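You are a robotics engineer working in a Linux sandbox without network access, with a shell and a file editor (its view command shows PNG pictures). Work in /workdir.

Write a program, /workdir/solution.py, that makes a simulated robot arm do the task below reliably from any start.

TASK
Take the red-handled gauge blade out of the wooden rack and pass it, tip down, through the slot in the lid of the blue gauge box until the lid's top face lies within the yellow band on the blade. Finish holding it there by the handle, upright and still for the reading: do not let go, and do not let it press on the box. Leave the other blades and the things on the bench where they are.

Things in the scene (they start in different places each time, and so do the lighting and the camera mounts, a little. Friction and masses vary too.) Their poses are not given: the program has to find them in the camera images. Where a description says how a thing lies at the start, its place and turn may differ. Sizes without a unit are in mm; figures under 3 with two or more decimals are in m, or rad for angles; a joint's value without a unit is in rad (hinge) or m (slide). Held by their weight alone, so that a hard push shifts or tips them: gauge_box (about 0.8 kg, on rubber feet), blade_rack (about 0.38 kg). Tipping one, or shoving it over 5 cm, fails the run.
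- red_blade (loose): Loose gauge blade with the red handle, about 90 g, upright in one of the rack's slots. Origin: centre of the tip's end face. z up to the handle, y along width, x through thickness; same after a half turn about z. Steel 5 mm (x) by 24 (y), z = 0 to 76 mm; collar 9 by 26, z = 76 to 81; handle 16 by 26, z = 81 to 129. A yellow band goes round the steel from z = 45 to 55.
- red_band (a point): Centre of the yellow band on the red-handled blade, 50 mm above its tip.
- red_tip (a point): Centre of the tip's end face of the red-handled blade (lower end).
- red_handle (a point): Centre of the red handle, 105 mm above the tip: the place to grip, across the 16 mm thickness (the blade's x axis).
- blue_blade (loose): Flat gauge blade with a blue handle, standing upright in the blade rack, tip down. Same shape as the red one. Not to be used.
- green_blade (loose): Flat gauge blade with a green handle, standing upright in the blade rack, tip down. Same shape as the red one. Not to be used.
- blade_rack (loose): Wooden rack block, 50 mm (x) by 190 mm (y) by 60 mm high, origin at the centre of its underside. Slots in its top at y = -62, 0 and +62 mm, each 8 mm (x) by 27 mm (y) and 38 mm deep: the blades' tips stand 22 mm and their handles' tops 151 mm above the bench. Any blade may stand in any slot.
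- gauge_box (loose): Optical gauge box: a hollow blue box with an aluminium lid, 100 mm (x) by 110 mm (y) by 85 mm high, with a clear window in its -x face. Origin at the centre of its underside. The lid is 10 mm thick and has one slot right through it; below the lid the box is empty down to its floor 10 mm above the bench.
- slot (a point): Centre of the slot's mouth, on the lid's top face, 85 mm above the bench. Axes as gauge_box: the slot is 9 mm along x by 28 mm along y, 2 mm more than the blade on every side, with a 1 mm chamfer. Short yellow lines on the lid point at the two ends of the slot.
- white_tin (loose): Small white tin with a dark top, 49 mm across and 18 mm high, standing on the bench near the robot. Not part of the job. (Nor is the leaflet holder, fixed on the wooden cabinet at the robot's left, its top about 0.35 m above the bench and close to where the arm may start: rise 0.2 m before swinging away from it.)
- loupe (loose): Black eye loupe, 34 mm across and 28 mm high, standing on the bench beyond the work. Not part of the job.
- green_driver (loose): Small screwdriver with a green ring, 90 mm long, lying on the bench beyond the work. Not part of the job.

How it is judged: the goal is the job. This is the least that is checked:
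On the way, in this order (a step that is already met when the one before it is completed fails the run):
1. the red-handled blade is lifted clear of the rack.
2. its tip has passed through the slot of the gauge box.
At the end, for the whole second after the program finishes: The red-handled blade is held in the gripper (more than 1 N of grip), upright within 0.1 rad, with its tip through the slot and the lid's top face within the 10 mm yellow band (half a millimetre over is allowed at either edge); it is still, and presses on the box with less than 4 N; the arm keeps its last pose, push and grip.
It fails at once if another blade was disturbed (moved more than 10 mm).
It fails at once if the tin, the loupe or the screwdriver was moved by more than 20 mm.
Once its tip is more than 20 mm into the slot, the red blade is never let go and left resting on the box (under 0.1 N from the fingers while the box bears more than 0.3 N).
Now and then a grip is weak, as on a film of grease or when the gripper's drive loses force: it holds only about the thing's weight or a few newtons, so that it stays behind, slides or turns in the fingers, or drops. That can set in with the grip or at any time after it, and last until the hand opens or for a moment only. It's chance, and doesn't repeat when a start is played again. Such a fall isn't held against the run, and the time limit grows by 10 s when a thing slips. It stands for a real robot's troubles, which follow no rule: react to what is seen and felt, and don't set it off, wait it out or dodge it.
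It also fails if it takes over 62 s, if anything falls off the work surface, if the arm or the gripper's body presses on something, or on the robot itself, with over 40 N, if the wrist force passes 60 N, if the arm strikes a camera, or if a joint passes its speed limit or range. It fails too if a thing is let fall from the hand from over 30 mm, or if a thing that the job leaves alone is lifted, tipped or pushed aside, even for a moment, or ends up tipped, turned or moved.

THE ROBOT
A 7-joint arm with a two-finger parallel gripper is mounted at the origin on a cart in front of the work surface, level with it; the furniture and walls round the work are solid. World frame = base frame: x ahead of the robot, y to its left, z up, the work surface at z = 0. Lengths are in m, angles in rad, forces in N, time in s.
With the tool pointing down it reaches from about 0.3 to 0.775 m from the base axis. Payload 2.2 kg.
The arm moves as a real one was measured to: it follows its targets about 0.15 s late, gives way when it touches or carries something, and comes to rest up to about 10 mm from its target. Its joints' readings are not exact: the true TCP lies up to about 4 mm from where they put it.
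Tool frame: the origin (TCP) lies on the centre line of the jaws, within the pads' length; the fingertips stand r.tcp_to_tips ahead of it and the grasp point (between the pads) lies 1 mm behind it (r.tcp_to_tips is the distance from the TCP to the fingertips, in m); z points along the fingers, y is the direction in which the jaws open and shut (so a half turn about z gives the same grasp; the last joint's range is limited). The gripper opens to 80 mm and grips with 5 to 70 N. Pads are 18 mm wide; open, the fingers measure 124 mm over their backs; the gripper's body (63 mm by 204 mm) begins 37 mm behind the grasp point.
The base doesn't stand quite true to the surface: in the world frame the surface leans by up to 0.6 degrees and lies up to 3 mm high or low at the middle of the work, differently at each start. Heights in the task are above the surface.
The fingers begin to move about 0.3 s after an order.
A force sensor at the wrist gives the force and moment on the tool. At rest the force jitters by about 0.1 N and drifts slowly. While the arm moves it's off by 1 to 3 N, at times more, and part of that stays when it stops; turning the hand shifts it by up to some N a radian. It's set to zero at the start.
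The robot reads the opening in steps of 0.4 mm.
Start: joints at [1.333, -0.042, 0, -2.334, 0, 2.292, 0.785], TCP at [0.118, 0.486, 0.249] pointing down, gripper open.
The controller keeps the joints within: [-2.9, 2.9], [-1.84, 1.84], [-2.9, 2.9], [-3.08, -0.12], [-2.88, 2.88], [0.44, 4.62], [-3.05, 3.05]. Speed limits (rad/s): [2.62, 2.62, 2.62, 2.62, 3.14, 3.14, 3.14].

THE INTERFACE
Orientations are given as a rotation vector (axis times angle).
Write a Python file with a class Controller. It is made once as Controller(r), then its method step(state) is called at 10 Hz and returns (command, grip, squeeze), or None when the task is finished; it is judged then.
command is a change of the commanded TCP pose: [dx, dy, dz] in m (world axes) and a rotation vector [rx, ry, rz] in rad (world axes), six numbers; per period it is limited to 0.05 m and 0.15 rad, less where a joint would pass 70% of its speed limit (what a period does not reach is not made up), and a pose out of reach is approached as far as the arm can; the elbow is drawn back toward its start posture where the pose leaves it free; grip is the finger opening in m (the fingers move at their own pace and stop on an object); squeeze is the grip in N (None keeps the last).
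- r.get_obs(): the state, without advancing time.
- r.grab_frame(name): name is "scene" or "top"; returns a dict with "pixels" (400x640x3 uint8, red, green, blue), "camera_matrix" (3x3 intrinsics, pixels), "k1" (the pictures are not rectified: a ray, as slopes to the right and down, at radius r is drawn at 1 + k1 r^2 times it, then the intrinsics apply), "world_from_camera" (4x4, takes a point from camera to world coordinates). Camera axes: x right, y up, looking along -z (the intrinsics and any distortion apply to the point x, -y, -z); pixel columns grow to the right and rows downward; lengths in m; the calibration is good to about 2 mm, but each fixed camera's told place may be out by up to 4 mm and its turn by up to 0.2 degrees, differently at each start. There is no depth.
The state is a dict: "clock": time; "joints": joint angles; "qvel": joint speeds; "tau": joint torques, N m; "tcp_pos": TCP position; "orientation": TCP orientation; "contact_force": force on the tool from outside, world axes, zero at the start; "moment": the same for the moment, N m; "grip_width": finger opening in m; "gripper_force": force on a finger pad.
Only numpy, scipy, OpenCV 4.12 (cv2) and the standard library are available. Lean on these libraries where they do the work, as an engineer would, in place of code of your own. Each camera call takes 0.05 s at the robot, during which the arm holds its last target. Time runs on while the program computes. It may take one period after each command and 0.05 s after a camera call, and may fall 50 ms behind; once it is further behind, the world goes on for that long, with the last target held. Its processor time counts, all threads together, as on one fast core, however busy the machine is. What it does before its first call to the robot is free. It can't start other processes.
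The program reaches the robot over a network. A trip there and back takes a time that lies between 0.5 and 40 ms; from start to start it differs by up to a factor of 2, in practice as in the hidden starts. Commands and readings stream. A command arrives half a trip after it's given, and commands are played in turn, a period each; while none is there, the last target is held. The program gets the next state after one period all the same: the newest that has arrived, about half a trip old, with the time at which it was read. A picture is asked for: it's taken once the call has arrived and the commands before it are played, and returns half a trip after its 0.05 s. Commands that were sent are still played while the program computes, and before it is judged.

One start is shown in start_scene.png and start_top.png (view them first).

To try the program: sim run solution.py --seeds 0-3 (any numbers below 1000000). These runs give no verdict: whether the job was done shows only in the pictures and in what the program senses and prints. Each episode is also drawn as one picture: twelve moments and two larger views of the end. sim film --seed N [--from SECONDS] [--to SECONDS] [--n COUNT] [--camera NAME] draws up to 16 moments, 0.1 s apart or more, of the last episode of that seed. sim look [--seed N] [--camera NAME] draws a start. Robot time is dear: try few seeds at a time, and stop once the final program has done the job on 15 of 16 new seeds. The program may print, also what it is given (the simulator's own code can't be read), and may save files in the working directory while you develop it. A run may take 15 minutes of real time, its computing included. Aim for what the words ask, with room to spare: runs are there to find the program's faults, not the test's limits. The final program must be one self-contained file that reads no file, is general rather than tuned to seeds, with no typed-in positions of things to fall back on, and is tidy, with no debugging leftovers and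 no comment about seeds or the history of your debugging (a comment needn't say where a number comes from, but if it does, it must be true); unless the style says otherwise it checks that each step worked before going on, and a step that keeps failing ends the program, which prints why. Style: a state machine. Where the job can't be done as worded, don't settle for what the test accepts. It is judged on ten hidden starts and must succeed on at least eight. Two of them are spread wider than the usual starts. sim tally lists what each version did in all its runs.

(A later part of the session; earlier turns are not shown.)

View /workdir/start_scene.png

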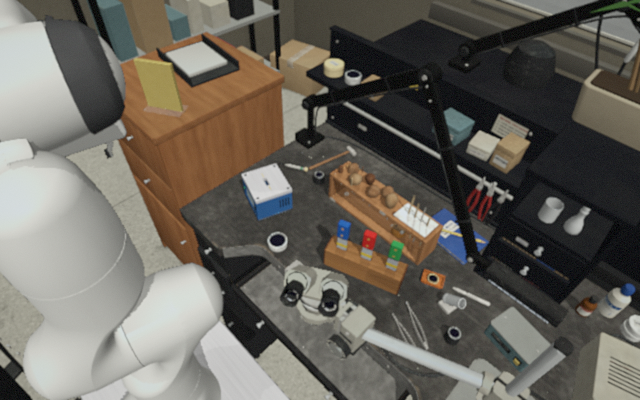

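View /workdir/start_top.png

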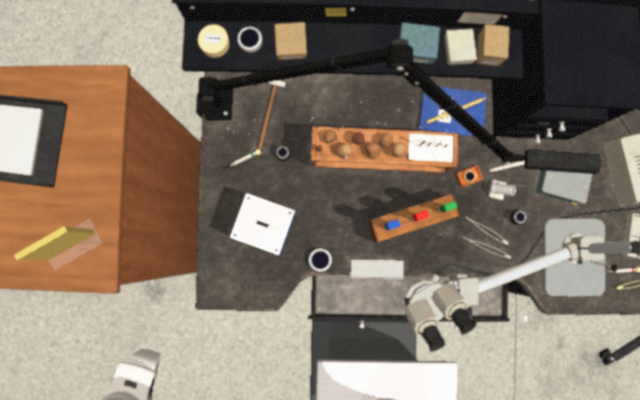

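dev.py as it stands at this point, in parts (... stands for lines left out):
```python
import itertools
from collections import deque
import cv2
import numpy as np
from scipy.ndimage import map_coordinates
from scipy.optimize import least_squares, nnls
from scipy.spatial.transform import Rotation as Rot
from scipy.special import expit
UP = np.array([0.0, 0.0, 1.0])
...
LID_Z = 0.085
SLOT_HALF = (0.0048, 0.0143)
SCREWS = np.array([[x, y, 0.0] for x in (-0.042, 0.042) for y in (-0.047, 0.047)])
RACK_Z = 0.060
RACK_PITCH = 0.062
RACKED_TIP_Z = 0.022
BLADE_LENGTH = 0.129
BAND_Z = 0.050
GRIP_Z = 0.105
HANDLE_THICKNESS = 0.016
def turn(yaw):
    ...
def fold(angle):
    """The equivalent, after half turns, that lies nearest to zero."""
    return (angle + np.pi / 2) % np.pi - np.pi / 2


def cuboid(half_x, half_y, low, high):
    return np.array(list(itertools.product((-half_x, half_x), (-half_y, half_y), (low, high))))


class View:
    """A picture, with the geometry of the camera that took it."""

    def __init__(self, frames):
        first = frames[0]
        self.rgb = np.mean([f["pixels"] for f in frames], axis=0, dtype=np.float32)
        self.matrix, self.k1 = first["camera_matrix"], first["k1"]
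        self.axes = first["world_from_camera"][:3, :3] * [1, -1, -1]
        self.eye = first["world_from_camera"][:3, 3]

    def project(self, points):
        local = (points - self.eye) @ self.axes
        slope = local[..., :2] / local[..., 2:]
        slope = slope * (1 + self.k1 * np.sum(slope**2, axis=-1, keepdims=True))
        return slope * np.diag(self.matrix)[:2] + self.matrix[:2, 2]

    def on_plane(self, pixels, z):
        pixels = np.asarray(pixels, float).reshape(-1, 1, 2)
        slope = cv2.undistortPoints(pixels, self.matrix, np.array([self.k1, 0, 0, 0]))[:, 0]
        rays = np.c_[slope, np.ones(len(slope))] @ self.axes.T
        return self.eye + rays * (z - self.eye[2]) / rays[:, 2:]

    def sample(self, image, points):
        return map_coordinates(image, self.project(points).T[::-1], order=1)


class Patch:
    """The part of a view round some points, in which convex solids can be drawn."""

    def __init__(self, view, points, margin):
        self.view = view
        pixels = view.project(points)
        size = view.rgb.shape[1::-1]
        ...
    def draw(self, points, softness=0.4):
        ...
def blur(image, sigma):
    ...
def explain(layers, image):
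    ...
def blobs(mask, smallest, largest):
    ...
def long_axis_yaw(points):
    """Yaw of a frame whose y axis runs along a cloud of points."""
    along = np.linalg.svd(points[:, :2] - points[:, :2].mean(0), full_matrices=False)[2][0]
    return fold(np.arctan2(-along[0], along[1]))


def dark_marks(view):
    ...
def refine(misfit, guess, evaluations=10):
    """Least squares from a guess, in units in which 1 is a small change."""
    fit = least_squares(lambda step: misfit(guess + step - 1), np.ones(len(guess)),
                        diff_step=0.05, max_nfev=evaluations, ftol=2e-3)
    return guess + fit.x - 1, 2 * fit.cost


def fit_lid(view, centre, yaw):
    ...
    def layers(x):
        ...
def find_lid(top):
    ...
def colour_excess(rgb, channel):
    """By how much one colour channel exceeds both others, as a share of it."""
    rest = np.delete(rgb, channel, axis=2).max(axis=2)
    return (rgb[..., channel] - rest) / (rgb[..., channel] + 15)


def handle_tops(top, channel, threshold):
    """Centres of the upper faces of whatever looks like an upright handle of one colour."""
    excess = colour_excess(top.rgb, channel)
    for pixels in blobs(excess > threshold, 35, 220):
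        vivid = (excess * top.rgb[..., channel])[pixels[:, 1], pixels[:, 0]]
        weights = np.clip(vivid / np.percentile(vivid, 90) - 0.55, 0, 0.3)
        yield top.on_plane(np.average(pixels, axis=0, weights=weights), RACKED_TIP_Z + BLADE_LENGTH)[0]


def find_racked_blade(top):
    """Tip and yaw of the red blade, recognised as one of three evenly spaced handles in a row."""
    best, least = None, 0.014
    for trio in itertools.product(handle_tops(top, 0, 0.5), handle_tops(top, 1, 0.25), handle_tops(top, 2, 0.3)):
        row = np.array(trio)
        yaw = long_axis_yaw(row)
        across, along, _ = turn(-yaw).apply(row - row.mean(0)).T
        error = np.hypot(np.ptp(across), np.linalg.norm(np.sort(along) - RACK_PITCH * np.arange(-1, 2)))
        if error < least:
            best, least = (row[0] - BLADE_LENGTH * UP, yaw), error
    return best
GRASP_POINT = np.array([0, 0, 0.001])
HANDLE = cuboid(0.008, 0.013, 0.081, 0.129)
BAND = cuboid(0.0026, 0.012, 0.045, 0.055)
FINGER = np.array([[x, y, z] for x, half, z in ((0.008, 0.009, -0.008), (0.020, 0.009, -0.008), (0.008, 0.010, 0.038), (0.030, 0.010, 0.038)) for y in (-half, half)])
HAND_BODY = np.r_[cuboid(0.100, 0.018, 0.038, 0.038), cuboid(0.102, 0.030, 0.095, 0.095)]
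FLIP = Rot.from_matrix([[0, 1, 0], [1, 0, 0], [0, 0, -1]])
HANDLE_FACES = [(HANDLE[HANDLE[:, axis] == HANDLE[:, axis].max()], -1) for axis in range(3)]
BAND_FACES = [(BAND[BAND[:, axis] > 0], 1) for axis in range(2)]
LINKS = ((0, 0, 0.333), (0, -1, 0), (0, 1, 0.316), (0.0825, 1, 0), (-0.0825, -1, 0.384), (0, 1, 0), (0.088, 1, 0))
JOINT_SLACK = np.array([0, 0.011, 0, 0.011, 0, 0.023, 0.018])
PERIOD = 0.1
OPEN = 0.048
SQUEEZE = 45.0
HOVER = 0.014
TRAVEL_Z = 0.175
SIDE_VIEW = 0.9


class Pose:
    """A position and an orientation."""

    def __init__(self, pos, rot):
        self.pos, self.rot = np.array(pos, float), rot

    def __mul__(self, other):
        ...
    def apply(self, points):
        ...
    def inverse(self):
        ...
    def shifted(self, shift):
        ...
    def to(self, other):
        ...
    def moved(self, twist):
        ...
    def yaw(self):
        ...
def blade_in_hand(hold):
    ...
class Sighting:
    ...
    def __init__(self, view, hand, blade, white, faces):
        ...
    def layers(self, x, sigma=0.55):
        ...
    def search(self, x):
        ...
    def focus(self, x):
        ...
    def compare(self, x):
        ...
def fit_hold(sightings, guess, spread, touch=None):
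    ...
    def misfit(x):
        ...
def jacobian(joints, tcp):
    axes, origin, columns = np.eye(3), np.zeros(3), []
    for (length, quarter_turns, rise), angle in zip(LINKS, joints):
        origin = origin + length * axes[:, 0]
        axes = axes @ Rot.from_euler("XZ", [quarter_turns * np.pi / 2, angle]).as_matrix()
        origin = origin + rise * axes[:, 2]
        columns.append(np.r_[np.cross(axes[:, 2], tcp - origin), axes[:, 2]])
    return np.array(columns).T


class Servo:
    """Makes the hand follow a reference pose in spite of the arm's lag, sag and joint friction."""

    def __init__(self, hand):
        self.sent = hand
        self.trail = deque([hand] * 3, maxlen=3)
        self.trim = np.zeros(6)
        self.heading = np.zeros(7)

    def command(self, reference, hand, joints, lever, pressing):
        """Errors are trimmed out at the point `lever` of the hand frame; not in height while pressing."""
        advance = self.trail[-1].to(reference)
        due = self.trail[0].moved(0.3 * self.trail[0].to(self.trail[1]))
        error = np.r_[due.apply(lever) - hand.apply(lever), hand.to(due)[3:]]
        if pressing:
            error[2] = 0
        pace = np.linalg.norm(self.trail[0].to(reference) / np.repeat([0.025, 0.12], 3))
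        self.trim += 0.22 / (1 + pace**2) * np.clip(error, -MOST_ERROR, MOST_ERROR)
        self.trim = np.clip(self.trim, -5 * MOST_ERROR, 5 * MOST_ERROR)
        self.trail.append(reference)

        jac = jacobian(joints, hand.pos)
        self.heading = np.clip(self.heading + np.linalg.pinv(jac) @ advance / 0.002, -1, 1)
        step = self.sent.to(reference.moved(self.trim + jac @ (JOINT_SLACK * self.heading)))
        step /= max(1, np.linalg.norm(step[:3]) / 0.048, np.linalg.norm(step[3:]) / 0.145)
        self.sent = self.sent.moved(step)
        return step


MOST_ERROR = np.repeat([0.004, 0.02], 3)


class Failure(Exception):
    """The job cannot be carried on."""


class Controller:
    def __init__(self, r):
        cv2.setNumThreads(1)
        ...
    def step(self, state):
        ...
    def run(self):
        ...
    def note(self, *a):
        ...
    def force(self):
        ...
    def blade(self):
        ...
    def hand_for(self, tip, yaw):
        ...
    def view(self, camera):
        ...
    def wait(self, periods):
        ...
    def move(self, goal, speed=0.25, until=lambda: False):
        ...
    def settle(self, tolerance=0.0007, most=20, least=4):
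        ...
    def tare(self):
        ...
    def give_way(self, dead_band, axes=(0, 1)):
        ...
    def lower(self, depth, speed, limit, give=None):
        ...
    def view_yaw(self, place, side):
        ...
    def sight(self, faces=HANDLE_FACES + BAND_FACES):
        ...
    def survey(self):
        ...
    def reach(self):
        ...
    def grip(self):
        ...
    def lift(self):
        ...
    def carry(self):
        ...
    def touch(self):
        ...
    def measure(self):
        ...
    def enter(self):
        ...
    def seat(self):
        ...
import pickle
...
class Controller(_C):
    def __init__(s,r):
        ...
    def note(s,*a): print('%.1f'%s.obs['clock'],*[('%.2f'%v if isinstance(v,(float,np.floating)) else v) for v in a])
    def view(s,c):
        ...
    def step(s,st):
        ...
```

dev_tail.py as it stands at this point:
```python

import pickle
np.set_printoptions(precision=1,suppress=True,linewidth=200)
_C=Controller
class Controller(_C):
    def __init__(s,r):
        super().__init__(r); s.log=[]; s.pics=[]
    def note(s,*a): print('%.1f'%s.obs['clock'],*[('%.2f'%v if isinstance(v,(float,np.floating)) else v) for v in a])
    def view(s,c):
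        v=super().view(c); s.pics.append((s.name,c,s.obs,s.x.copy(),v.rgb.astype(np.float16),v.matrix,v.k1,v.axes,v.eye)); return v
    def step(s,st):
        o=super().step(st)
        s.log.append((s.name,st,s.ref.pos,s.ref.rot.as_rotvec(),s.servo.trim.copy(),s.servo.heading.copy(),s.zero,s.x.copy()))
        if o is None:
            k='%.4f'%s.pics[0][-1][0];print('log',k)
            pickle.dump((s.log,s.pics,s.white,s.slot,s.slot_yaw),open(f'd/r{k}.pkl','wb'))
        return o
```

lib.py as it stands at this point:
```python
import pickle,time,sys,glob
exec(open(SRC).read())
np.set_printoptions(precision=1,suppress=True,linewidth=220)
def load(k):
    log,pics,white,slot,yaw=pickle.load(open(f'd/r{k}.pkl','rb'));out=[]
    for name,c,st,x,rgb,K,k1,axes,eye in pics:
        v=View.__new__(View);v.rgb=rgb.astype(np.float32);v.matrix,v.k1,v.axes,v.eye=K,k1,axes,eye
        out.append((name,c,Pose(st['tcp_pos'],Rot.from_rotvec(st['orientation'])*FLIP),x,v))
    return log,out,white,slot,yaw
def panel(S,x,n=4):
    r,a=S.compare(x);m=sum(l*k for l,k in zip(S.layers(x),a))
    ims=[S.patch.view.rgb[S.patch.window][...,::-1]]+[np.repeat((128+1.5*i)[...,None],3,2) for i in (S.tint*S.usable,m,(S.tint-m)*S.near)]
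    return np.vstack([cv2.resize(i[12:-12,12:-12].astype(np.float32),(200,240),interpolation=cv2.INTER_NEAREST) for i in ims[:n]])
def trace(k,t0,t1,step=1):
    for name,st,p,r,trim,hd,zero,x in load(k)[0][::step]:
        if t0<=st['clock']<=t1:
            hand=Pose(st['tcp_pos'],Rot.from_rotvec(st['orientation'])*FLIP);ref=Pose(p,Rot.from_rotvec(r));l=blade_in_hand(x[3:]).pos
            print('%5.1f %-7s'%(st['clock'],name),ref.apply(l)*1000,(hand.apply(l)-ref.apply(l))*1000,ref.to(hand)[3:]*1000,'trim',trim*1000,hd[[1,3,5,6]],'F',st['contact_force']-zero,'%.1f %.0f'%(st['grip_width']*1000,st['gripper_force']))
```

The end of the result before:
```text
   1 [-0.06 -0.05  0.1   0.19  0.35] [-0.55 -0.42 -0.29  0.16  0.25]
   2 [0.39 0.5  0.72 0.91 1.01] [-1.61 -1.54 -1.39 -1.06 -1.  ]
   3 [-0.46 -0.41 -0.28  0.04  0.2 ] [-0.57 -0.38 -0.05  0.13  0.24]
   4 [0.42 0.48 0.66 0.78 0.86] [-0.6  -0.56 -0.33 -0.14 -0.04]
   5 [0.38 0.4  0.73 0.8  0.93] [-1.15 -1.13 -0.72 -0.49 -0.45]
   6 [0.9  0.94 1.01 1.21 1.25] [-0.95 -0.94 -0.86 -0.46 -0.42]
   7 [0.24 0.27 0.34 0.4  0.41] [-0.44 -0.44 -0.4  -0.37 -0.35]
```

```bash
cd /workdir; cat > solution.py <<'E'
"""Take the red gauge blade from its rack and hold it in the gauge box at reading depth.

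The top camera finds the rack and the box. The fine work rests on the scene camera, which sees
the held blade and the slot in one picture, so that its calibration error cancels; a light touch
on the lid supplies the height that one camera cannot give.

    survey -> reach -> grip -> lift -> carry -> touch -> gauge -> align -> enter -> seat -> verify

A blade that has shifted too far in the fingers goes back to the rack by the same states, from
carry to seat, and is gripped afresh (release -> relocate -> reach).

The hand frame has its origin at the TCP and the axes of a blade held squarely: x across the
jaws, z up. Lengths are in m unless noted.
"""
import itertools
from collections import deque, namedtuple

import cv2
import numpy as np
from scipy.ndimage import map_coordinates
from scipy.optimize import least_squares, nnls
from scipy.spatial.transform import Rotation as Rot

UP = np.array([0.0, 0.0, 1.0])


def cuboid(half_x, half_y, low, high):
    return np.array(list(itertools.product((-half_x, half_x), (-half_y, half_y), (low, high))))


# The box, the rack and the blade.
LID_Z = 0.085
SLOT_MOUTH = cuboid(0.0048, 0.0143, 0, 0)
SCREWS = cuboid(0.042, 0.047, 0, 0)[::2]
RACK_Z = 0.060
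RACK_DEPTH = 0.038
RACK_PITCH = 0.062
BLADE_LENGTH = 0.129
BAND_Z = 0.050
GRIP_Z = 0.105
TIP_CORNERS = cuboid(0, 0.012, 0, 0)

# Shapes as they look in pictures, where edges are rounded. A face is (corners, sign of its tint).
HANDLE = cuboid(0.0066, 0.0123, 0.0818, 0.1263)
BAND = cuboid(0.0026, 0.0126, 0.046, 0.054)
HANDLE_FACES = [(HANDLE[HANDLE[:, axis] == HANDLE[:, axis].max()], -1) for axis in range(3)]
BAND_FACES = [(BAND[BAND[:, axis] > 0], 1) for axis in range(2)]
PAD = cuboid(0.005, 0.008, -0.008, 0.008) + [0.013, 0, 0]
FINGER = np.array([[x, side * y, z] for side in (-1, 1) for x, y, z in (
    (0.016, 0.008, 0.002), (0.022, 0.008, -0.008), (0.015, 0.010, 0.040), (0.030, 0.010, 0.040))])
HAND_BODY = np.r_[cuboid(0.100, 0.0205, 0.041, 0.041), cuboid(0.102, 0.030, 0.097, 0.097)]

# The arm. Links are (length, twist in quarter turns, rise), in modified Denavit-Hartenberg form.
PERIOD = 0.1
TOOL_FROM_HAND = Rot.from_matrix([[0, 1, 0], [1, 0, 0], [0, 0, -1]])
GRASP_POINT = 0.001 * UP
LINKS = ((0, 0, 0.333), (0, -1, 0), (0, 1, 0.316), (0.0825, 1, 0), (-0.0825, -1, 0.384), (0, 1, 0), (0.088, 1, 0))
JOINT_STIFFNESS = np.diag([40.0, 30, 50, 25, 35, 25, 10])
HAND_STIFFNESS = np.diag([400.0, 400, 400, 15, 15, 15])
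SPRING_HEIGHT = 0.107
STUCK_FROM = np.array([-0.1, -1.15, -0.1, -0.2, -0.45, -0.7, -0.3])  # N m: efforts within which
STUCK_TO = np.array([0.1, 0.55, 0.1, 0.5, 0.4, 0.9, 0.25])           # friction holds each joint still
BLADE_WEIGHT = 0.88

# The job.
OPEN = 0.048
SQUEEZE, FULL_SQUEEZE = 45.0, 70.0
TRAVEL_Z = 0.185
HOVER = 0.012
GOOD_VIEW = (0.65, 1.25)  # angle between the jaws and the line of sight at which the blade shows well
FORCE_LIMIT = 20.0
MOST_GRIPS = 4
NUDGES = 0.0025 * np.array([[0, 0, 0], [0, 0, 0], [1, 0, 0], [-1, 0, 0], [0, 1, 0], [0, -1, 0]])

# An estimate is six numbers. OFFSET: where the scene camera sees the hand, less where the joints
# put it (mm). HOLD: the blade's place in the fingers, sideways and up (mm), and its tilt (0.01 rad).
OFFSET, HOLD = slice(0, 3), slice(3, 6)
ALL_FREE = np.array([4, 4, 4, 6, 10, 15])
HOLD_FREE = np.array([0.7, 0.7, 0.2, 6, 10, 15])
PLACE_FREE = np.array([8, 8, 0.05, 0.05, 0.05, 1])
SLIP = np.array([2.5, 2.5, 4])
FRESH_HOLD = np.array([9, 8, 7])
USABLE_HOLD = np.array([11, 17, 20])

# A slot that takes the blade, as the scene camera sees it; `beside` is a flat spot to touch.
Slot = namedtuple("Slot", "mouth yaw depth beside")


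class Failure(Exception):
    """The job cannot be carried on."""


class BladeLost(Exception):
    """The fingers have closed on nothing."""


# ---------------------------------------------------------------- geometry

def turn(yaw):
    return Rot.from_rotvec(yaw * UP)


def fold(angle):
    """The equivalent, after half turns, that lies nearest to zero."""
    return (angle + np.pi / 2) % np.pi - np.pi / 2


def long_axis_yaw(points):
    """Yaw of a frame whose y axis runs along a cloud of points."""
    along = np.linalg.svd(points[:, :2] - points[:, :2].mean(0), full_matrices=False)[2][0]
    return fold(np.arctan2(-along[0], along[1]))


class Pose:
    """A position and an orientation."""

    def __init__(self, pos, rot):
        self.pos, self.rot = np.array(pos, float), rot

    def __mul__(self, other):
        return Pose(self.apply(other.pos), self.rot * other.rot)

    def apply(self, points):
        return self.pos + self.rot.apply(points)

    def inverse(self):
        return Pose(-self.rot.inv().apply(self.pos), self.rot.inv())

    def shifted(self, shift):
        return Pose(self.pos + shift, self.rot)

    def to(self, other):
        """The twist (translation and rotation vector, in world axes) that leads to another pose."""
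        return np.r_[other.pos - self.pos, (other.rot * self.rot.inv()).as_rotvec()]

    def moved(self, twist):
        return Pose(self.pos + twist[:3], Rot.from_rotvec(twist[3:]) * self.rot)


def hand_pose(obs):
    return Pose(obs["tcp_pos"], Rot.from_rotvec(obs["orientation"]) * TOOL_FROM_HAND)


def blade_in_hand(estimate):
    side, up, tilt = estimate[HOLD] / [1000, 1000, 100]
    rot = Rot.from_rotvec([tilt, 0, 0])
    return Pose(GRASP_POINT + [0, side, up] - rot.apply(GRIP_Z * UP), rot)


def blade_pose(hand, estimate):
    """The held blade's pose as the scene camera sees it."""
    return hand.shifted(estimate[OFFSET] / 1000) * blade_in_hand(estimate)


# ---------------------------------------------------------------- pictures

class View:
    """A picture, with the geometry of the camera that took it."""

    def __init__(self, frames):
        first = frames[0]
        self.rgb = np.mean([frame["pixels"] for frame in frames], axis=0, dtype=np.float32)
        self.matrix, self.k1 = first["camera_matrix"], first["k1"]
        self.axes = first["world_from_camera"][:3, :3] * [1, -1, -1]
        self.eye = first["world_from_camera"][:3, 3]

    def project(self, points):
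        local = (points - self.eye) @ self.axes
        slope = local[..., :2] / local[..., 2:]
        slope = slope * (1 + self.k1 * np.sum(slope**2, axis=-1, keepdims=True))
        return slope * np.diag(self.matrix)[:2] + self.matrix[:2, 2]

    def on_plane(self, pixels, z):
        pixels = np.asarray(pixels, float).reshape(-1, 1, 2)
        slope = cv2.undistortPoints(pixels, self.matrix, np.array([self.k1, 0, 0, 0]))[:, 0]
        rays = np.c_[slope, np.ones(len(slope))] @ self.axes.T
        return self.eye + rays * (z - self.eye[2]) / rays[:, 2:]

    def sample(self, image, points):
        return map_coordinates(image, self.project(points).T[::-1], order=1)


class Patch:
    """The part of a view round some points, in which convex solids can be drawn."""

    def __init__(self, view, points, margin):
        pixels = view.project(points)
        low, high = (pixels.min(0) - margin).astype(int), (pixels.max(0) + margin).astype(int)
        self.view, self.origin = view, low
        self.rows, self.cols = np.mgrid[:high[1] - low[1], :high[0] - low[0]]
        self.grid = np.float32([self.cols.ravel(), self.rows.ravel(), np.ones(self.rows.size)])

    def cut(self, image):
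        return cv2.remap(image, np.float32(self.cols + self.origin[0]), np.float32(self.rows + self.origin[1]),
                         cv2.INTER_NEAREST)

    def draw(self, points):
        """How much of each pixel the points' convex hull covers; continuous in the points."""
        hull = cv2.convexHull(np.float32(self.view.project(points) - self.origin))[:, 0]
        if len(hull) < 3:
            return np.zeros(self.rows.shape, np.float32)
        edges = np.roll(hull, -1, axis=0) - hull
        inward = edges[:, ::-1] * np.float32([-1, 1]) / np.linalg.norm(edges, axis=1)[:, None]
        depth = (np.c_[inward, -np.sum(inward * hull, axis=1)] @ self.grid).min(0)
        return np.clip(0.5 + depth, 0, 1).reshape(self.rows.shape)


def blur(image):
    """Soften a drawing as the cameras do."""
    return cv2.GaussianBlur(image, (0, 0), 0.75)


def mismatch(layers, image, where):
    """What is left of an image after taking away the best non-negative mix of layers."""
    if not where.any():
        return np.zeros(0)
    basis = np.stack([layer[where] for layer in layers], axis=1).astype(float)
    return basis @ nnls(basis, image[where])[0] - image[where]


def refine(misfit, guess, evaluations):
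    """Least squares from a guess, in units in which 1 is a small change."""
    fit = least_squares(lambda step: misfit(guess + step - 1), np.ones(len(guess)),
                        diff_step=0.05, max_nfev=evaluations, ftol=2e-3)
    return guess + fit.x - 1


def blobs(mask, smallest, largest):
    """The pixels (column, row) of each connected region of a fitting area."""
    count, labels, stats, _ = cv2.connectedComponentsWithStats(mask.astype(np.uint8))
    for k in range(1, count):
        left, top, width, height, area = stats[k]
        if smallest <= area <= largest:
            yield np.argwhere(labels[top:top + height, left:left + width] == k)[:, ::-1] + [left, top]


def colour_excess(rgb, channel):
    """By how much one colour channel exceeds both others, as a share of it."""
    rest = np.maximum(rgb[..., channel - 1], rgb[..., channel - 2])
    return (rgb[..., channel] - rest) / (rgb[..., channel] + 15)


def dark_marks(view):
    """How much darker each pixel is than its surroundings, whether in light or in shade."""
    grey = cv2.cvtColor(view.rgb, cv2.COLOR_RGB2GRAY)
    around = cv2.morphologyEx(grey, cv2.MORPH_CLOSE, cv2.getStructuringElement(cv2.MORPH_ELLIPSE, (9, 9)))
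    return (around - grey) / (around + 10)


def fit_lid(view, centre, yaw):
    """The lid's centre and yaw near a guess, from its slot and screws; None if they are not there."""
    marks = dark_marks(view)
    spots = np.r_[SCREWS, [[0, y, 0] for y in (-0.009, 0, 0.009)]]
    steps = np.arange(-0.015, 0.0151, 0.0015)
    centres = centre + np.array(list(itertools.product(steps, steps, [0])))
    yaws = yaw + np.arange(-0.3, 0.301, 0.025)
    points = centres[:, None, None] + np.array([turn(angle).apply(spots) for angle in yaws])
    score = np.log(view.sample(marks, points.reshape(-1, 3)) + 0.03).reshape(points.shape[:3]).mean(axis=2)
    i, j = np.unravel_index(score.argmax(), score.shape)
    if np.exp(score[i, j]) < 0.13:
        return None

    patch = Patch(view, points[i, j], 6)
    parts = [SLOT_MOUTH, *(cuboid(0.0025, 0.0025, 0, 0) + screw for screw in SCREWS)]

    def lid(x):
        return np.r_[x[:2] / 1000, LID_Z], x[2] / 100

    def layers(x):
        place, angle = lid(x)
        return [blur(patch.draw(place + turn(angle).apply(part))) for part in parts]

    guess = np.r_[centres[i, :2] * 1000, yaws[j] * 100]
    image = patch.cut(marks)
    near = cv2.dilate(sum(layers(guess)), np.ones((3, 3))) > 0.15
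    best = refine(lambda x: mismatch(layers(x), image, near), guess, 10)
    return lid(best) if np.sum(mismatch(layers(best), image, near) ** 2) < 0.35 * np.sum(image[near] ** 2) else None


def find_lid(top):
    """The lid's centre and yaw in the top view: a dark bar amid a pale plate with four screws."""
    pale = 2 * top.rgb.min(axis=2) - top.rgb.max(axis=2)
    plate = np.array(list(itertools.product((-0.04, -0.02, 0.02, 0.04), (-0.036, -0.012, 0.012, 0.036), [0])))
    candidates = []
    for pixels in blobs(dark_marks(top) > 0.2, 15, 130):
        points = top.on_plane(pixels, LID_Z)
        centre, yaw = points.mean(0), long_axis_yaw(points)
        width, length, _ = np.ptp(turn(-yaw).apply(points), axis=0)
        if 0.017 < length < 0.038 and width < 0.016:
            paleness = np.percentile(top.sample(pale, centre + turn(yaw).apply(plate)), 30)
            candidates.append((paleness, centre, yaw))
    candidates.sort(key=lambda candidate: -candidate[0])
    return next(filter(None, (fit_lid(top, centre, yaw) for _, centre, yaw in candidates[:12])), None)


def handle_tops(top, channel, threshold):
    """Centres of the upper faces of whatever looks like an upright handle of one colour."""
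    excess = colour_excess(top.rgb, channel)
    for pixels in blobs(excess > threshold, 35, 220):
        vivid = (excess * top.rgb[..., channel])[pixels[:, 1], pixels[:, 0]]
        weights = np.clip(vivid / np.percentile(vivid, 90) - 0.55, 0, 0.3)
        yield top.on_plane(np.average(pixels, axis=0, weights=weights), RACK_Z - RACK_DEPTH + BLADE_LENGTH)[0]


def find_racked_blade(top):
    """Tip and yaw of the red blade, known as one of three evenly spaced handles in a row; or None."""
    best, least = None, 0.018
    for trio in itertools.product(handle_tops(top, 0, 0.5), handle_tops(top, 1, 0.25), handle_tops(top, 2, 0.3)):
        row = np.array(trio)
        yaw = long_axis_yaw(row)
        across, along, _ = turn(-yaw).apply(row - row.mean(0)).T
        error = np.hypot(np.ptp(across), np.linalg.norm(np.sort(along) - RACK_PITCH * np.arange(-1, 2)))
        if error < least:
            best, least = (row[0] - BLADE_LENGTH * UP, yaw), error
    return best


def lid_colour(view, centre, yaw):
    """The colour of the light, from the aluminium lid."""
    spots = centre + turn(yaw).apply(cuboid(0.025, 0.025, 0, 0))
    colour = np.float32([np.median(view.sample(view.rgb[..., channel], spots)) for channel in range(3)])
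    return colour / colour.mean()


class Sighting:
    """A scene picture of the red blade, compared with drawings of its handle and yellow band."""

    REACH = 16  # pixels

    def __init__(self, view, white, hand, guess, faces=HANDLE_FACES + BAND_FACES, gripped=True):
        self.hand, self.guess, self.faces = hand, guess, faces
        blade = blade_pose(hand, guess)
        self.patch = Patch(view, blade.apply(np.r_[HANDLE, BAND]), self.REACH + 6)
        rgb = self.patch.cut(view.rgb) / white
        self.tint = rgb @ np.float32([-0.71, 1.71, -1.0])  # yellow positive, red negative, grey and wood zero
        foreign = (colour_excess(rgb, 1) > 0.15) | (colour_excess(rgb, 2) > 0.2)
        self.usable = cv2.dilate(foreign.astype(np.uint8), np.ones((3, 3))) == 0
        self.facing = np.r_[np.copysign(1, blade.rot.inv().apply(view.eye - blade.pos)[:2]), 1]
        self.screens = [PAD, FINGER, HAND_BODY] if gripped else []

    def layers(self, estimate):
        """Each face that is turned to the camera, as far as the hand leaves it in sight."""
        hand, blade = self.hand.shifted(estimate[OFFSET] / 1000), blade_pose(self.hand, estimate)
        free = np.prod([1 - self.patch.draw(hand.apply(solid * self.facing)) for solid in self.screens], axis=0)
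        return [sign * blur(np.float32(free * self.patch.draw(blade.apply(face * self.facing))))
                for face, sign in self.faces]

    def area(self):
        """How many pixels of the blade should show."""
        return sum(np.abs(layer).sum() for layer in self.layers(self.guess))

    def search(self, spread):
        """A rough estimate, from sliding drawings at several tilts over the picture."""
        image, reach = np.clip(self.tint, -60, 60) * self.usable, self.REACH
        matches = []
        for tilt in spread[5] * np.arange(-3, 3.1, 0.75):
            drawing = sum(self.layers(self.guess + [0, 0, 0, 0, 0, tilt]))[reach:-reach, reach:-reach]
            _, score, _, place = cv2.minMaxLoc(cv2.matchTemplate(image, drawing, cv2.TM_CCORR))
            matches.append((score / (np.linalg.norm(drawing) + 1), tilt, np.subtract(place, reach)))
        _, tilt, shift = max(matches, key=lambda match: match[0])
        view, centre = self.patch.view, self.hand.pos - 0.03 * UP
        moves = np.r_[np.eye(3), self.hand.rot.apply(np.eye(3)[1:])] * spread[:5, None] / 1000
        effect = (view.project(centre + moves) - view.project(centre)).T
        return self.guess + np.r_[spread[:5] * np.linalg.lstsq(effect, shift, rcond=None)[0], tilt]

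    def fit(self, spread, tip_z=None):
        """The estimate that best explains the picture, or None if none does.

        `spread` says how far each number may be off the guess; `tip_z` is the tip's height, if known.
        """
        def surroundings(estimate):
            drawing = sum(np.abs(layer) for layer in self.layers(estimate))
            return self.usable & (cv2.dilate(drawing, np.ones((5, 5))) > 0.3)

        def polish(estimate):
            near = surroundings(estimate)

            def misfit(x):
                terms = [mismatch(self.layers(x), self.tint, near) / 12, (x - self.guess) / spread]
                if tip_z is not None:
                    terms.append([(blade_pose(self.hand, x).apply(TIP_CORNERS)[:, 2].min() - tip_z) / 0.0002])
                return np.concatenate(terms)

            return refine(misfit, estimate, 7)

        def explained(estimate):
            near = surroundings(estimate)
            total = np.sum(self.tint[near] ** 2)
            return total - np.sum(mismatch(self.layers(estimate), self.tint, near) ** 2), total

        best = polish(max(polish(self.guess), polish(self.search(spread)), key=explained))
        part, total = explained(best)
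        return best if part > 0.7 * total and part > 20 * 25**2 else None


# ---------------------------------------------------------------- motion

def jacobian(joints, point):
    axes, origin, columns = np.eye(3), np.zeros(3), []
    for (length, twist, rise), angle in zip(LINKS, joints):
        origin = origin + length * axes[:, 0]
        axes = axes @ Rot.from_euler("XZ", [twist * np.pi / 2, angle]).as_matrix()
        origin = origin + rise * axes[:, 2]
        columns.append(np.r_[np.cross(axes[:, 2], point - origin), axes[:, 2]])
    return np.array(columns).T


class Servo:
    """Makes the hand follow a reference pose in spite of the arm's lag, sag and joint friction.

    The arm acts as a spring, so a joint effort is asked for by commanding a pose beyond the
    reference. The effort integrates the error, and hurries across the range in which a joint sticks.
    """

    GAIN = 0.2
    MOST_ERROR = np.repeat([0.004, 0.02], 3)
    SLOW = np.repeat([0.025, 0.12], 3)
    CROSSING = 0.003  # rad of wanted motion that takes a joint's effort right across that range

    def __init__(self, hand):
        self.sent = hand
        self.trail = deque([hand] * 3, maxlen=3)
        self.effort = np.zeros(7)

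    def command(self, reference, hand, joints, lever, load):
        """The next command; the error is taken at the point `lever` of the hand frame."""
        jac, spring = jacobian(joints, hand.pos), jacobian(joints, hand.apply(SPRING_HEIGHT * UP))
        stiffness = JOINT_STIFFNESS + spring.T @ HAND_STIFFNESS @ spring
        inverse = np.linalg.pinv(jac)

        due = self.trail[0].moved(0.3 * self.trail[0].to(self.trail[1]))
        error = np.r_[due.apply(lever) - hand.apply(lever), hand.to(due)[3:]]
        error = np.clip(error, -self.MOST_ERROR, self.MOST_ERROR)
        error[:3] -= np.cross(error[3:], hand.rot.apply(lever))
        pace = np.linalg.norm(self.trail[0].to(reference) / self.SLOW)
        correction = inverse @ error * self.GAIN / (1 + pace**2)
        wanted = inverse @ self.trail[-1].to(reference) + correction
        self.trail.append(reference)

        effort = self.effort + stiffness @ correction
        effort = np.clip(effort + wanted / self.CROSSING * (STUCK_TO - STUCK_FROM),
                         np.minimum(effort, STUCK_FROM), np.maximum(effort, STUCK_TO))
        self.effort = np.clip(effort, STUCK_FROM - 3, STUCK_TO + 3)

        lead = jac @ np.linalg.solve(stiffness, self.effort + load * jac[2])
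        step = self.sent.to(reference.moved(lead))
        step /= max(1, np.linalg.norm(step[:3]) / 0.048, np.linalg.norm(step[3:]) / 0.145)
        self.sent = self.sent.moved(step)
        return step


# ---------------------------------------------------------------- the state machine

class Controller:
    """Each state is a generator that yields once a period and returns the next state."""

    def __init__(self, r):
        cv2.setNumThreads(1)
        self.robot = r
        self.machine = self.run()
        self.obs = self.hand = self.ref = self.servo = None
        self.opening, self.squeeze, self.holding = 0.08, SQUEEZE, False
        self.forces, self.zero = deque(maxlen=4), np.zeros(3)
        self.estimate = np.zeros(6)
        self.eye = self.white = self.box = self.rack = self.target = self.grasp = None
        self.grips = self.misses = self.corrections = 0

    def step(self, state):
        self.obs, self.hand = state, hand_pose(state)
        self.forces.append(state["contact_force"])
        if self.servo is None:
            self.servo, self.ref = Servo(self.hand), self.hand
        try:
            if np.linalg.norm(state["contact_force"]) > FORCE_LIMIT:
                self.machine.throw(Failure("the hand has run into something"))
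            elif self.holding and state["grip_width"] < 0.010:
                self.machine.throw(BladeLost())
            else:
                next(self.machine)
        except StopIteration:
            return None
        command = self.servo.command(self.ref, self.hand, state["joints"], self.lever, BLADE_WEIGHT * self.holding)
        return command, self.opening, self.squeeze

    def run(self):
        state = self.survey
        while state:
            try:
                state = yield from state()
            except BladeLost:
                print(f"The blade left the fingers in '{state.__name__}'.")
                self.holding, state = False, self.relocate
            except Failure as why:
                print(f"Stopped in '{state.__name__}': {why}.")
                return

    # ------------------------------------------------------------ sensing

    @property
    def force(self):
        return np.mean(list(self.forces)[-2:], axis=0) - self.zero

    @property
    def lever(self):
        """The point of the hand frame that has to be accurate: the blade's tip, or else the TCP."""
        return blade_in_hand(self.estimate).pos * self.holding

    @property
    def tip(self):
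        return blade_pose(self.hand, self.estimate).pos

    def tare(self):
        self.zero = np.mean(self.forces, axis=0)

    def view(self, camera):
        return View([self.robot.grab_frame(camera) for _ in range(2)])

    def sighting(self, faces=HANDLE_FACES + BAND_FACES):
        view = self.view("scene")
        return Sighting(view, self.white, hand_pose(self.robot.get_obs()), self.estimate, faces)

    def measure(self, spread, tip_z=None):
        """Update the estimate from a picture of the held blade."""
        for _ in range(3):
            estimate = self.sighting().fit(spread, tip_z)
            if estimate is not None:
                self.estimate = estimate
                return
            yield from self.wait(2)
        raise Failure("the blade cannot be made out in the hand")

    def remeasure(self, spread, tip_z=None):
        """Measure again, and say whether the blade has slipped in the meantime."""
        before = self.estimate
        yield from self.measure(spread, tip_z)
        return self.slipped_since(before)

    def slipped_since(self, before):
        slipped = np.any(np.abs(self.estimate - before)[HOLD] > SLIP)
        if slipped:
            print(f"The blade has shifted in the fingers: hold {self.estimate[HOLD].round(1)}.")
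            self.squeeze = FULL_SQUEEZE
        return slipped

    def hold_within(self, limits):
        return np.all(np.abs(self.estimate[HOLD]) < limits)

    def standing_tip(self, view, tip, yaw):
        """Where the scene camera sees the tip of the red blade, standing near a place; or None."""
        hand = Pose(tip + GRIP_Z * UP - GRASP_POINT, turn(yaw))
        estimate = Sighting(view, self.white, hand, np.zeros(6), gripped=False).fit(PLACE_FREE)
        return None if estimate is None else tip + estimate[OFFSET] / 1000

    # ------------------------------------------------------------ moving

    def hand_for(self, tip, yaw):
        """The hand pose that puts the blade upright with its tip at a place."""
        return (Pose(tip, turn(yaw)) * blade_in_hand(self.estimate).inverse()).shifted(-self.estimate[OFFSET] / 1000)

    def view_yaw(self, slot):
        """The yaw nearest to a slot's at which the scene camera has a good view of the blade."""
        sight = slot.mouth - self.eye
        angle = fold(slot.yaw - np.arctan2(sight[1], sight[0]))
        return slot.yaw - angle + np.copysign(np.clip(abs(angle), *GOOD_VIEW), angle)

    def above(self, slot):
        return self.hand_for(np.r_[slot.mouth[:2], TRAVEL_Z], self.view_yaw(slot))

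    def wait(self, periods):
        for _ in range(periods):
            yield

    def move(self, goal, speed=0.25, stop_at=np.inf):
        """Glide to a pose; False if an upward force of `stop_at` ends the move early."""
        start, twist = self.ref, self.ref.to(goal)
        distance, angle = np.linalg.norm(twist[:3]), np.linalg.norm(twist[3:])
        periods = int(np.ceil(max(distance / speed, angle / 0.8, np.sqrt(7 * distance), 0.3) / PERIOD))
        for share in np.arange(1, periods + 1) / periods:
            if self.force[2] > stop_at:
                return False
            self.ref = start.moved(twist * share**2 * (3 - 2 * share))
            yield
        return True

    def settle(self, tolerance, patience=15):
        """Wait until the hand rests at its reference; False if it does not get there."""
        yield from self.wait(2)
        for _ in range(patience):
            before = self.hand.apply(self.lever)
            yield
            now = self.hand.apply(self.lever)
            if (np.linalg.norm(now - self.ref.apply(self.lever)) < tolerance
                    and np.linalg.norm(now - before) < 0.2 * tolerance
                    and np.linalg.norm(self.hand.to(self.ref)[3:]) < 0.01 + 5 * tolerance):
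                return True
        return False

    def give_way(self, dead_band, axes=(0, 1)):
        """Move the reference a little with the sideways force, along some of the hand's axes."""
        push = self.ref.rot.inv().apply(self.force)
        push = (push - np.clip(push, -dead_band, dead_band)) * np.isin(range(3), axes)
        self.ref = self.ref.shifted(self.ref.rot.apply(np.clip(0.0004 * push, -0.0006, 0.0006)))

    def slide(self, z, speed, limit, dead_band=1.0):
        """Take the tip straight up or down to a height; False if a force over `limit` opposes it."""
        left = z - blade_pose(self.ref, self.estimate).pos[2]
        way, pace = np.sign(left), 0.0
        while left * way > 1e-6:
            if -way * self.force[2] > limit:
                self.ref = self.ref.shifted((self.hand.pos - self.ref.pos) * UP)
                return False
            pace = min(pace + 0.001, speed * PERIOD, abs(left))
            left -= way * pace
            self.ref = self.ref.shifted(way * pace * UP)
            self.give_way(dead_band)
            yield
        return True

    def withdraw(self):
        """Draw the blade out of the target slot, or off its surface."""
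        if not (yield from self.slide(max(self.tip[2], self.target.mouth[2] + HOVER), 0.03, 5, 1.2)):
            raise Failure("the blade is jammed in the slot")

    # ------------------------------------------------------------ states

    def survey(self):
        """Find the box and the red blade, then rise clear of the cabinet."""
        for _ in range(3):
            top, scene = self.view("top"), self.view("scene")
            lid_from_top, racked = find_lid(top), find_racked_blade(top)
            lid = lid_from_top and fit_lid(scene, *lid_from_top)
            yield from self.move(self.ref.shifted((0.455 - self.ref.pos[2]) * UP))
            if lid and racked:
                break
        else:
            raise Failure("the gauge box was not found" if racked else "the red blade was not found")
        self.eye, self.white = scene.eye, lid_colour(scene, *lid)
        self.box = Slot(*lid, BAND_Z, turn(lid[1]).apply([0.020, 0, 0]))

        tip_from_top, yaw = racked
        guess = tip_from_top + lid[0] - lid_from_top[0]
        tip = self.standing_tip(scene, guess, yaw)
        if tip is None or np.linalg.norm(tip - guess) > 0.007:
            tip = guess
        self.rack = Slot(tip + RACK_DEPTH * UP, yaw, RACK_DEPTH - 0.002, turn(yaw).apply([0.016, 0, 0]))
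        self.grasp = self.hand_for(0.6 * tip_from_top + 0.4 * tip, yaw)
        self.opening = OPEN
        yield from self.move(self.grasp.shifted(0.18 * UP))
        return self.reach

    def reach(self):
        """Bring the open fingers down round the handle."""
        yield from self.move(self.grasp.shifted(0.045 * UP))
        yield from self.settle(0.003)
        self.tare()
        if not (yield from self.move(self.grasp, 0.045, stop_at=4)):
            yield from self.move(self.grasp.shifted(0.06 * UP))
            raise Failure("the fingers met something on the way down to the handle")
        yield from self.settle(0.001)
        return self.grip

    def grip(self):
        """Close slowly and follow the handle, so that the rack is not dragged to the hand."""
        self.grips += 1
        if self.grips > MOST_GRIPS:
            raise Failure("the blade keeps slipping from the grip")
        self.tare()
        self.squeeze = 10.0
        for self.opening in np.arange(0.028, 0.012, -0.0015):
            self.give_way(0.5, axes=[0])
            yield
        self.opening, self.squeeze = 0.0, SQUEEZE
        for _ in range(8):
            self.give_way(0.7, axes=[0])
            yield
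        if not 0.013 < self.obs["grip_width"] < 0.019:
            print("The fingers have not closed squarely on the handle.")
            return self.release
        self.grasp = Pose(self.ref.pos, self.grasp.rot)
        self.estimate[HOLD], self.holding = 0, True
        return self.lift

    def lift(self):
        """Draw the blade out of the rack and see how it sits in the fingers."""
        if not (yield from self.slide(self.tip[2] + RACK_DEPTH + 0.012, 0.035, 5, 1.3)):
            raise Failure("the blade is jammed in the rack")
        yield from self.move(self.ref.shifted(0.04 * UP))
        yield from self.move(self.above(self.rack))
        yield from self.settle(0.005)
        yield from self.measure(ALL_FREE)
        if self.hold_within(FRESH_HOLD):
            return self.head_for(self.box)
        return self.put_back()

    def head_for(self, slot):
        self.target, self.misses = slot, 0
        return self.carry

    def put_back(self):
        print(f"The blade sits badly in the fingers (hold {self.estimate[HOLD].round(1)}): back to the rack.")
        self.squeeze = FULL_SQUEEZE
        return self.head_for(self.rack)

    def needs_new_grip(self):
        return self.target is self.box and not self.hold_within(USABLE_HOLD)

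    def carry(self):
        """Take the blade, over the other handles, to a spot beside the target slot."""
        spot, yaw = self.target.mouth + self.target.beside, self.view_yaw(self.target)
        if self.tip[2] < TRAVEL_Z - 0.03:
            yield from self.move(self.ref.shifted((TRAVEL_Z - self.tip[2]) * UP))
        yield from self.move(self.hand_for(np.r_[spot[:2], TRAVEL_Z], yaw), 0.2)
        yield from self.move(self.hand_for(spot + 0.045 * UP, yaw))
        yield from self.settle(0.005)
        yield from self.remeasure(ALL_FREE)
        return self.put_back() if self.needs_new_grip() else self.touch

    def touch(self):
        """Feel for the surface with the tip."""
        spot = self.target.mouth + self.target.beside
        self.tare()
        if (yield from self.move(self.hand_for(spot + 0.011 * UP, self.view_yaw(self.target)), 0.04, stop_at=2.5)):
            if (yield from self.slide(spot[2] - 0.018, 0.009, 1.2, dead_band=np.inf)):
                raise Failure("no surface was felt beside the slot")
        return self.gauge

    def gauge(self):
        """With the tip on the surface, one picture fixes the camera's offset."""
        self.ref = self.ref.shifted((self.hand.pos - self.ref.pos) * UP)
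        yield from self.wait(2)
        yield from self.remeasure(ALL_FREE, tip_z=self.target.mouth[2])
        yield from self.withdraw()
        return self.align

    def align(self):
        """Hang the blade over the slot and check that it has kept its place in the fingers."""
        over = self.target.mouth + HOVER * UP
        for _ in range(3):
            if self.needs_new_grip():
                return self.put_back()
            yield from self.move(self.hand_for(over, self.view_yaw(self.target)), 0.04)
            yield from self.settle(0.002)
            if not (yield from self.remeasure(HOLD_FREE)):
                return self.enter
        return self.put_back() if self.target is self.box else self.enter

    def enter(self):
        """Ease the tip into the slot; after a miss, measure again and try a little to one side."""
        slot = self.target
        aim = slot.mouth + turn(slot.yaw).apply(NUDGES[self.misses])
        yield from self.move(self.hand_for(aim + 0.9 * HOVER * UP, slot.yaw))
        yield from self.move(self.hand_for(aim + 0.004 * UP, slot.yaw), 0.012)
        yield from self.settle(0.0008)
        self.tare()
        if (yield from self.slide(aim[2] - 0.013, 0.010, 2.2)) and self.tip[2] < aim[2] - 0.006:
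            return self.seat
        return (yield from self.retry("the tip did not go into the slot"))

    def retry(self, why):
        self.misses += 1
        yield from self.withdraw()
        if self.misses == len(NUDGES):
            raise Failure(why)
        print(f"Trying again: {why}.")
        return self.align if self.misses > 1 else self.carry_on_beside

    def carry_on_beside(self):
        """Go back to the spot beside the slot, to take the height afresh."""
        spot = self.target.mouth + self.target.beside
        yield from self.move(self.hand_for(spot + 0.016 * UP, self.view_yaw(self.target)), 0.04)
        yield from self.settle(0.003)
        return self.touch

    def seat(self):
        """Take the blade to its depth, giving way to the slot's walls."""
        z = self.target.mouth[2] - self.target.depth
        for _ in range(4):
            if (yield from self.slide(z, 0.025, 3)):
                return self.verify if self.target is self.box else self.release
            if self.target is self.rack and self.tip[2] < z + 0.012:
                return self.release
            for _ in range(4):
                self.give_way(0.6)
                yield
        return (yield from self.retry("the blade sticks in the slot"))

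    def verify(self):
        """Finish once the blade is seen at reading depth, upright, still and free of the box."""
        self.corrections += 1
        if self.corrections > 8:
            raise Failure("the blade does not come to rest at reading depth")
        for _ in range(10):
            if np.linalg.norm(self.force[:2]) < 1.3:
                break
            self.give_way(0.8)
            yield
        at_rest = yield from self.settle(0.001)

        before, sighting = self.estimate, self.sighting(HANDLE_FACES)
        if sighting.area() > 35:
            estimate = sighting.fit(HOLD_FREE)
            if estimate is None:
                return self.verify
            self.estimate = estimate
        blade = blade_pose(self.hand, self.estimate)
        depth, lean = LID_Z - blade.pos[2], np.arccos(min(1, blade.rot.apply(UP)[2]))
        slipped = self.slipped_since(before)
        if lean > 0.07:
            yield from self.move(self.hand_for(blade.pos * UP + self.box.mouth * [1, 1, 0], self.box.yaw), 0.01)
        if slipped or lean > 0.07 or abs(depth - BAND_Z) > 0.0025:
            return self.seat
        if not at_rest or np.linalg.norm(self.force) > 2.5:
            return self.verify
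        print(f"Holding the blade {depth * 1000:.1f} mm deep, leaning {lean:.3f} rad, "
              f"with {np.linalg.norm(self.force):.1f} N on it.")
        return None

    def release(self):
        """Let the blade stand in the rack."""
        if self.holding:
            self.grasp = Pose(blade_pose(self.hand, self.estimate).apply(GRIP_Z * UP) * [1, 1, 0]
                              - self.estimate[OFFSET] * [0.001, 0.001, 0] + self.grasp.pos * UP, self.grasp.rot)
        self.holding, self.opening = False, OPEN
        yield from self.wait(7)
        return self.relocate

    def relocate(self):
        """Lift the empty hand away and make sure that the blade stands in the rack."""
        self.opening = OPEN
        yield from self.move(self.ref.shifted(max(0, 0.27 - self.ref.pos[2]) * UP))
        yield from self.move(Pose(np.r_[self.grasp.pos[:2], 0.27], turn(self.view_yaw(self.rack))))
        yield from self.wait(3)
        expected = self.rack.mouth - RACK_DEPTH * UP
        tip = self.standing_tip(self.view("scene"), expected, self.rack.yaw)
        if tip is None or np.linalg.norm(tip - expected) > 0.012:
            raise Failure("the blade has fallen and does not stand in the rack")
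        return self.reach
E
cat > dev_tail.py <<'E'

import pickle
np.set_printoptions(precision=1,suppress=True,linewidth=200)
_C=Controller
_fit=Sighting.fit
def fit(s,spread,tip_z=None):
    r=_fit(s,spread,tip_z); print('      fit',r,'area %.0f'%s.area()); return r
Sighting.fit=fit
class Controller(_C):
    def __init__(s,r):
        super().__init__(r); s.log=[]; s.pics=[]; s.name='survey'
    def view(s,c):
        v=super().view(c); s.pics.append((s.name,c,s.robot.get_obs(),s.estimate.copy(),v.rgb.astype(np.float16),v.matrix,v.k1,v.axes,v.eye)); return v
    def step(s,st):
        o=super().step(st)
        g=s.machine.gi_yieldfrom
        n=g.__name__ if g else 'end'
        if n!=s.name:
            print('%.1f'%st['clock'],n,*(((s.tip-s.target.mouth)*1000,s.force) if s.target else ())); s.name=n
        s.log.append((s.name,st,s.ref.pos,s.ref.rot.as_rotvec(),s.servo.effort.copy(),None,s.zero,s.estimate.copy()))
        if o is None:
            k='%.4f'%s.pics[0][-1][0];print('log',k,s.box.mouth*1000,s.rack.mouth*1000,np.degrees([s.box.yaw,s.rack.yaw]))
            pickle.dump((s.log,s.pics,s.white,s.box,s.rack),open(f'd/r{k}.pkl','wb'))
        return o
E
sed -i "s/'trim',trim\*1000,hd\[\[1,3,5,6\]\]/'eff',trim/" lib.py
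cat solution.py dev_tail.py > dev.py; sim run dev.py --seeds 0-3
```

```text
seed 0: ran (29.37 s, 0.52 s of it while the program computed)
  peaks (forces smoothed over 0.04 s; joint_speed as a share of its limit): {'wrist_N': 2.32, 'joint_speed': 0.36}
  printed:
          fit [-0.1 -2.7  0.  -0.   0.   0.9] area 222
    4.1 reach
    8.8 grip
    10.7 lift
          fit [-1.5  0.2  3.4 -1.1  0.5 -0.3] area 159
    14.0 carry [ -23.2 -314.3  107. ] [ 0.1  0.6 -0.1]
          fit [-3.7 -2.1  2.7 -1.3  1.  -0.5] area 143
    16.8 touch [19.1  0.1 41.7] [0.2 0.  0.2]
    18.7 gauge [19.6  1.4  6.5] [-0.4 -0.6  2.7]
          fit [ 2.1  5.1 -2.3 -0.8 -0.4  1.7] area 129
    19.6 align [27.5 12.   7.4] [ 0.3 -0.2 -0. ]
          fit [ 1.4  5.4 -2.3 -1.9  0.6  0.8] area 136
    20.8 enter [-1.8 -2.2 13.7] [ 0.3 -0.5 -0. ]
    25.2 seat [  0.1  -0.1 -11.3] [ 0.2 -0.5 -0. ]
    26.8 verify [ -0.2  -0.3 -46.7] [-0.5 -0.4 -0.1]
          fit [ 1.1  5.3 -2.3 -0.8  0.4  7.4] area 104
    The blade has shifted in the fingers: hold [-0.8  0.4  7.4].
    27.2 seat [ -1.    7.8 -50.7] [ 0.1 -0.1 -0.1]
    27.6 verify [ -1.    7.9 -50.6] [-0.  -0.1 -0.2]
          fit [ 1.   5.2 -2.3 -0.7  0.4  7.6] area 98
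    Holding the blade 50.6 mm deep, leaning 0.068 rad, with 0.2 N on it.
    27.9 end [ -1.1   8.  -50.6] [-0.  -0.2 -0. ]
    log 0.4076 [471.7 342.2  85. ] [450.4  29.   60. ] [ 4.6 29.5]
seed 1: ran (28.96 s, 0.47 s of it while the program computed)
  peaks (forces smoothed over 0.04 s; joint_speed as a share of its limit): {'wrist_N': 1.79, 'joint_speed': 0.29}
  printed:
          fit [ 0.8  0.1  0.  -0.   0.  -0.4] area 218
    3.9 reach
    8.5 grip
    10.4 lift
          fit [ 2.1  0.8  2.1 -3.3 -1.8 -1.1] area 154
    13.7 carry [  36.6 -185.1  103.2] [ 0.3 -0.1 -0.8]
          fit [ 0.5  1.  -2.  -4.6  0.  -0.5] area 167
    16.1 touch [19.   2.8 39.9] [-0.4 -0.1  0.1]
    18.8 gauge [20.2  1.4 -1.6] [0.3 0.1 1.4]
          fit [ 0.8  1.4 -0.5 -4.8 -0.  -0.4] area 152
    19.8 align [22.3  1.9 10.5] [ 0.5 -0.5  0.8]
          fit [ 0.8  1.3 -0.5 -4.8 -0.1 -0.1] area 161
    20.9 enter [-0.4 -0.8 12.9] [ 0.2 -0.3  0.4]
    25.4 seat [  0.1   0.1 -11.3] [ 0.2 -0.2 -0. ]
    27.0 verify [ -0.2  -0.  -46.7] [-0.1 -0.   0.4]
          fit [ 0.9  1.6 -0.5 -4.  -1.2 -1.2] area 121
    Holding the blade 51.8 mm deep, leaning 0.010 rad, with 0.2 N on it.
    27.4 end [  0.2   0.1 -51.8] [-0.1 -0.2 -0.1]
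    log 0.4213 [419.2 252.8  85. ] [453.9  71.7  60. ] [3.6 5.6]
seed 2: ran (30.42 s, 0.54 s of it while the program computed)
  peaks (forces smoothed over 0.04 s; joint_speed as a share of its limit): {'wrist_N': 1.94, 'joint_speed': 0.19}
  printed:
          fit [ 2.5  2.7  0.   0.   0.  -0.1] area 124
    3.4 reach
    7.2 grip
    9.1 lift
          fit [-2.7  5.1 -0.9 -2.7  2.8 -0.1] area 170
    12.4 carry [-45.7 358.8 104.7] [-0.1  0.1 -1.3]
          fit [-2.2  4.6 -2.2 -1.  -0.9  0.1] area 164
    The blade has shifted in the fingers: hold [-1.  -0.9  0.1].
    15.5 touch [21.2 -4.4 37. ] [ 0.2 -0.1  0.1]
    18.6 gauge [19.  -5.6 -5.4] [0.4 0.1 1.8]
          fit [-4.3  2.9  3.1 -0.9 -0.8  0.7] area 138
    19.6 align [18.9 -5.9 10.2] [ 0.5 -0.6 -0.2]
          fit [-3.6  2.8  3.1 -0.7 -1.5  1.7] area 147
    20.8 enter [ 0.5  1.1 12.3] [ 0.4 -0.   0.3]
    25.2 seat [ -0.3  -0.  -11.3] [-0.  -0.  -0.2]
    26.8 verify [ -0.6   0.1 -46.7] [0.3 0.  0. ]
          fit [-4.3  3.2  3.1 -0.2 -2.   6.6] area 105
    The blade has shifted in the fingers: hold [-0.2 -2.   6.6].
    27.8 seat [  1.6   5.8 -50.5] [-0.  -0.1 -0. ]
    28.1 verify [  1.6   5.8 -50.5] [-0.  0.  0.]
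          fit [-4.8  3.4  3.1 -0.4 -1.   7.6] area 102
    Holding the blade 48.6 mm deep, leaning 0.059 rad, with 0.1 N on it.
    28.9 end [  0.9   6.9 -48.6] [ 0.1 -0.  -0. ]
    log 0.3916 [460.2 -26.4  85. ] [418.6 330.3  60. ] [-16.3 -29.1]
seed 3: ran (30.0 s, 0.59 s of it while the program computed)
  peaks (forces smoothed over 0.04 s; joint_speed as a share of its limit): {'wrist_N': 1.9, 'joint_speed': 0.44}
  printed:
          fit [ 0.9  0.1  0.   0.   0.  -0.2] area 184
    3.4 reach
    7.0 grip
    8.9 lift
          fit [-1.   1.5 -1.4  1.2 -0.1 -2.8] area 142
    12.2 carry [-29.6 411.9 101.4] [ 0.3 -0.4 -1.1]
          fit [ 1.1  3.  -3.3  1.1 -0.3 -2.4] area 113
    15.6 touch [22.9 -0.2 39.9] [ 0.1 -0.   0.2]
    18.7 gauge [19.6 -1.8 -4.6] [0.1 0.1 1.6]
          fit [-0.4  1.9  0.9  0.8  0.1 -3. ] area 96
    19.7 align [19.9 -2.9 10.3] [ 0.4 -0.   0.6]
          fit [-0.5  1.9  0.9  1.  -0.2 -3.5] area 102
    20.7 enter [-1.1 -0.  12.8] [ 0.1 -0.2  0.4]
    25.2 seat [ -0.3  -0.  -11.3] [-0.1  0.1 -0.4]
    26.8 verify [ -0.6   0.1 -46.7] [-0.1 -0.4  0.2]
          fit [-1.   1.6  0.9  1.  -2.7  0.6] area 60
    The blade has shifted in the fingers: hold [ 1.  -2.7  0.6].
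    27.4 seat [ -0.6   4.  -53.1] [-0.2 -0.1 -0.1]
    27.9 verify [  0.4   3.9 -52.5] [-0.3 -0.3 -0.2]
          fit [-0.7  1.6  0.9  1.  -1.8 -0. ] area 64
    Holding the blade 48.3 mm deep, leaning 0.035 rad, with 0.2 N on it.
    28.4 end [  0.7   3.5 -48.3] [-0.2 -0.1  0. ]
    log 0.3954 [467.1 -45.3  85. ] [438.2 367.5  60. ] [-5.2 39.4]
seed 0 drawn, picture: /workdir/pics/film_23_0.png
seed 1 drawn, picture: /workdir/pics/film_23_1.png
seed 2 drawn, picture: /workdir/pics/film_23_2.png
seed 3 drawn, picture: /workdir/pics/film_23_3.png
4 run
```

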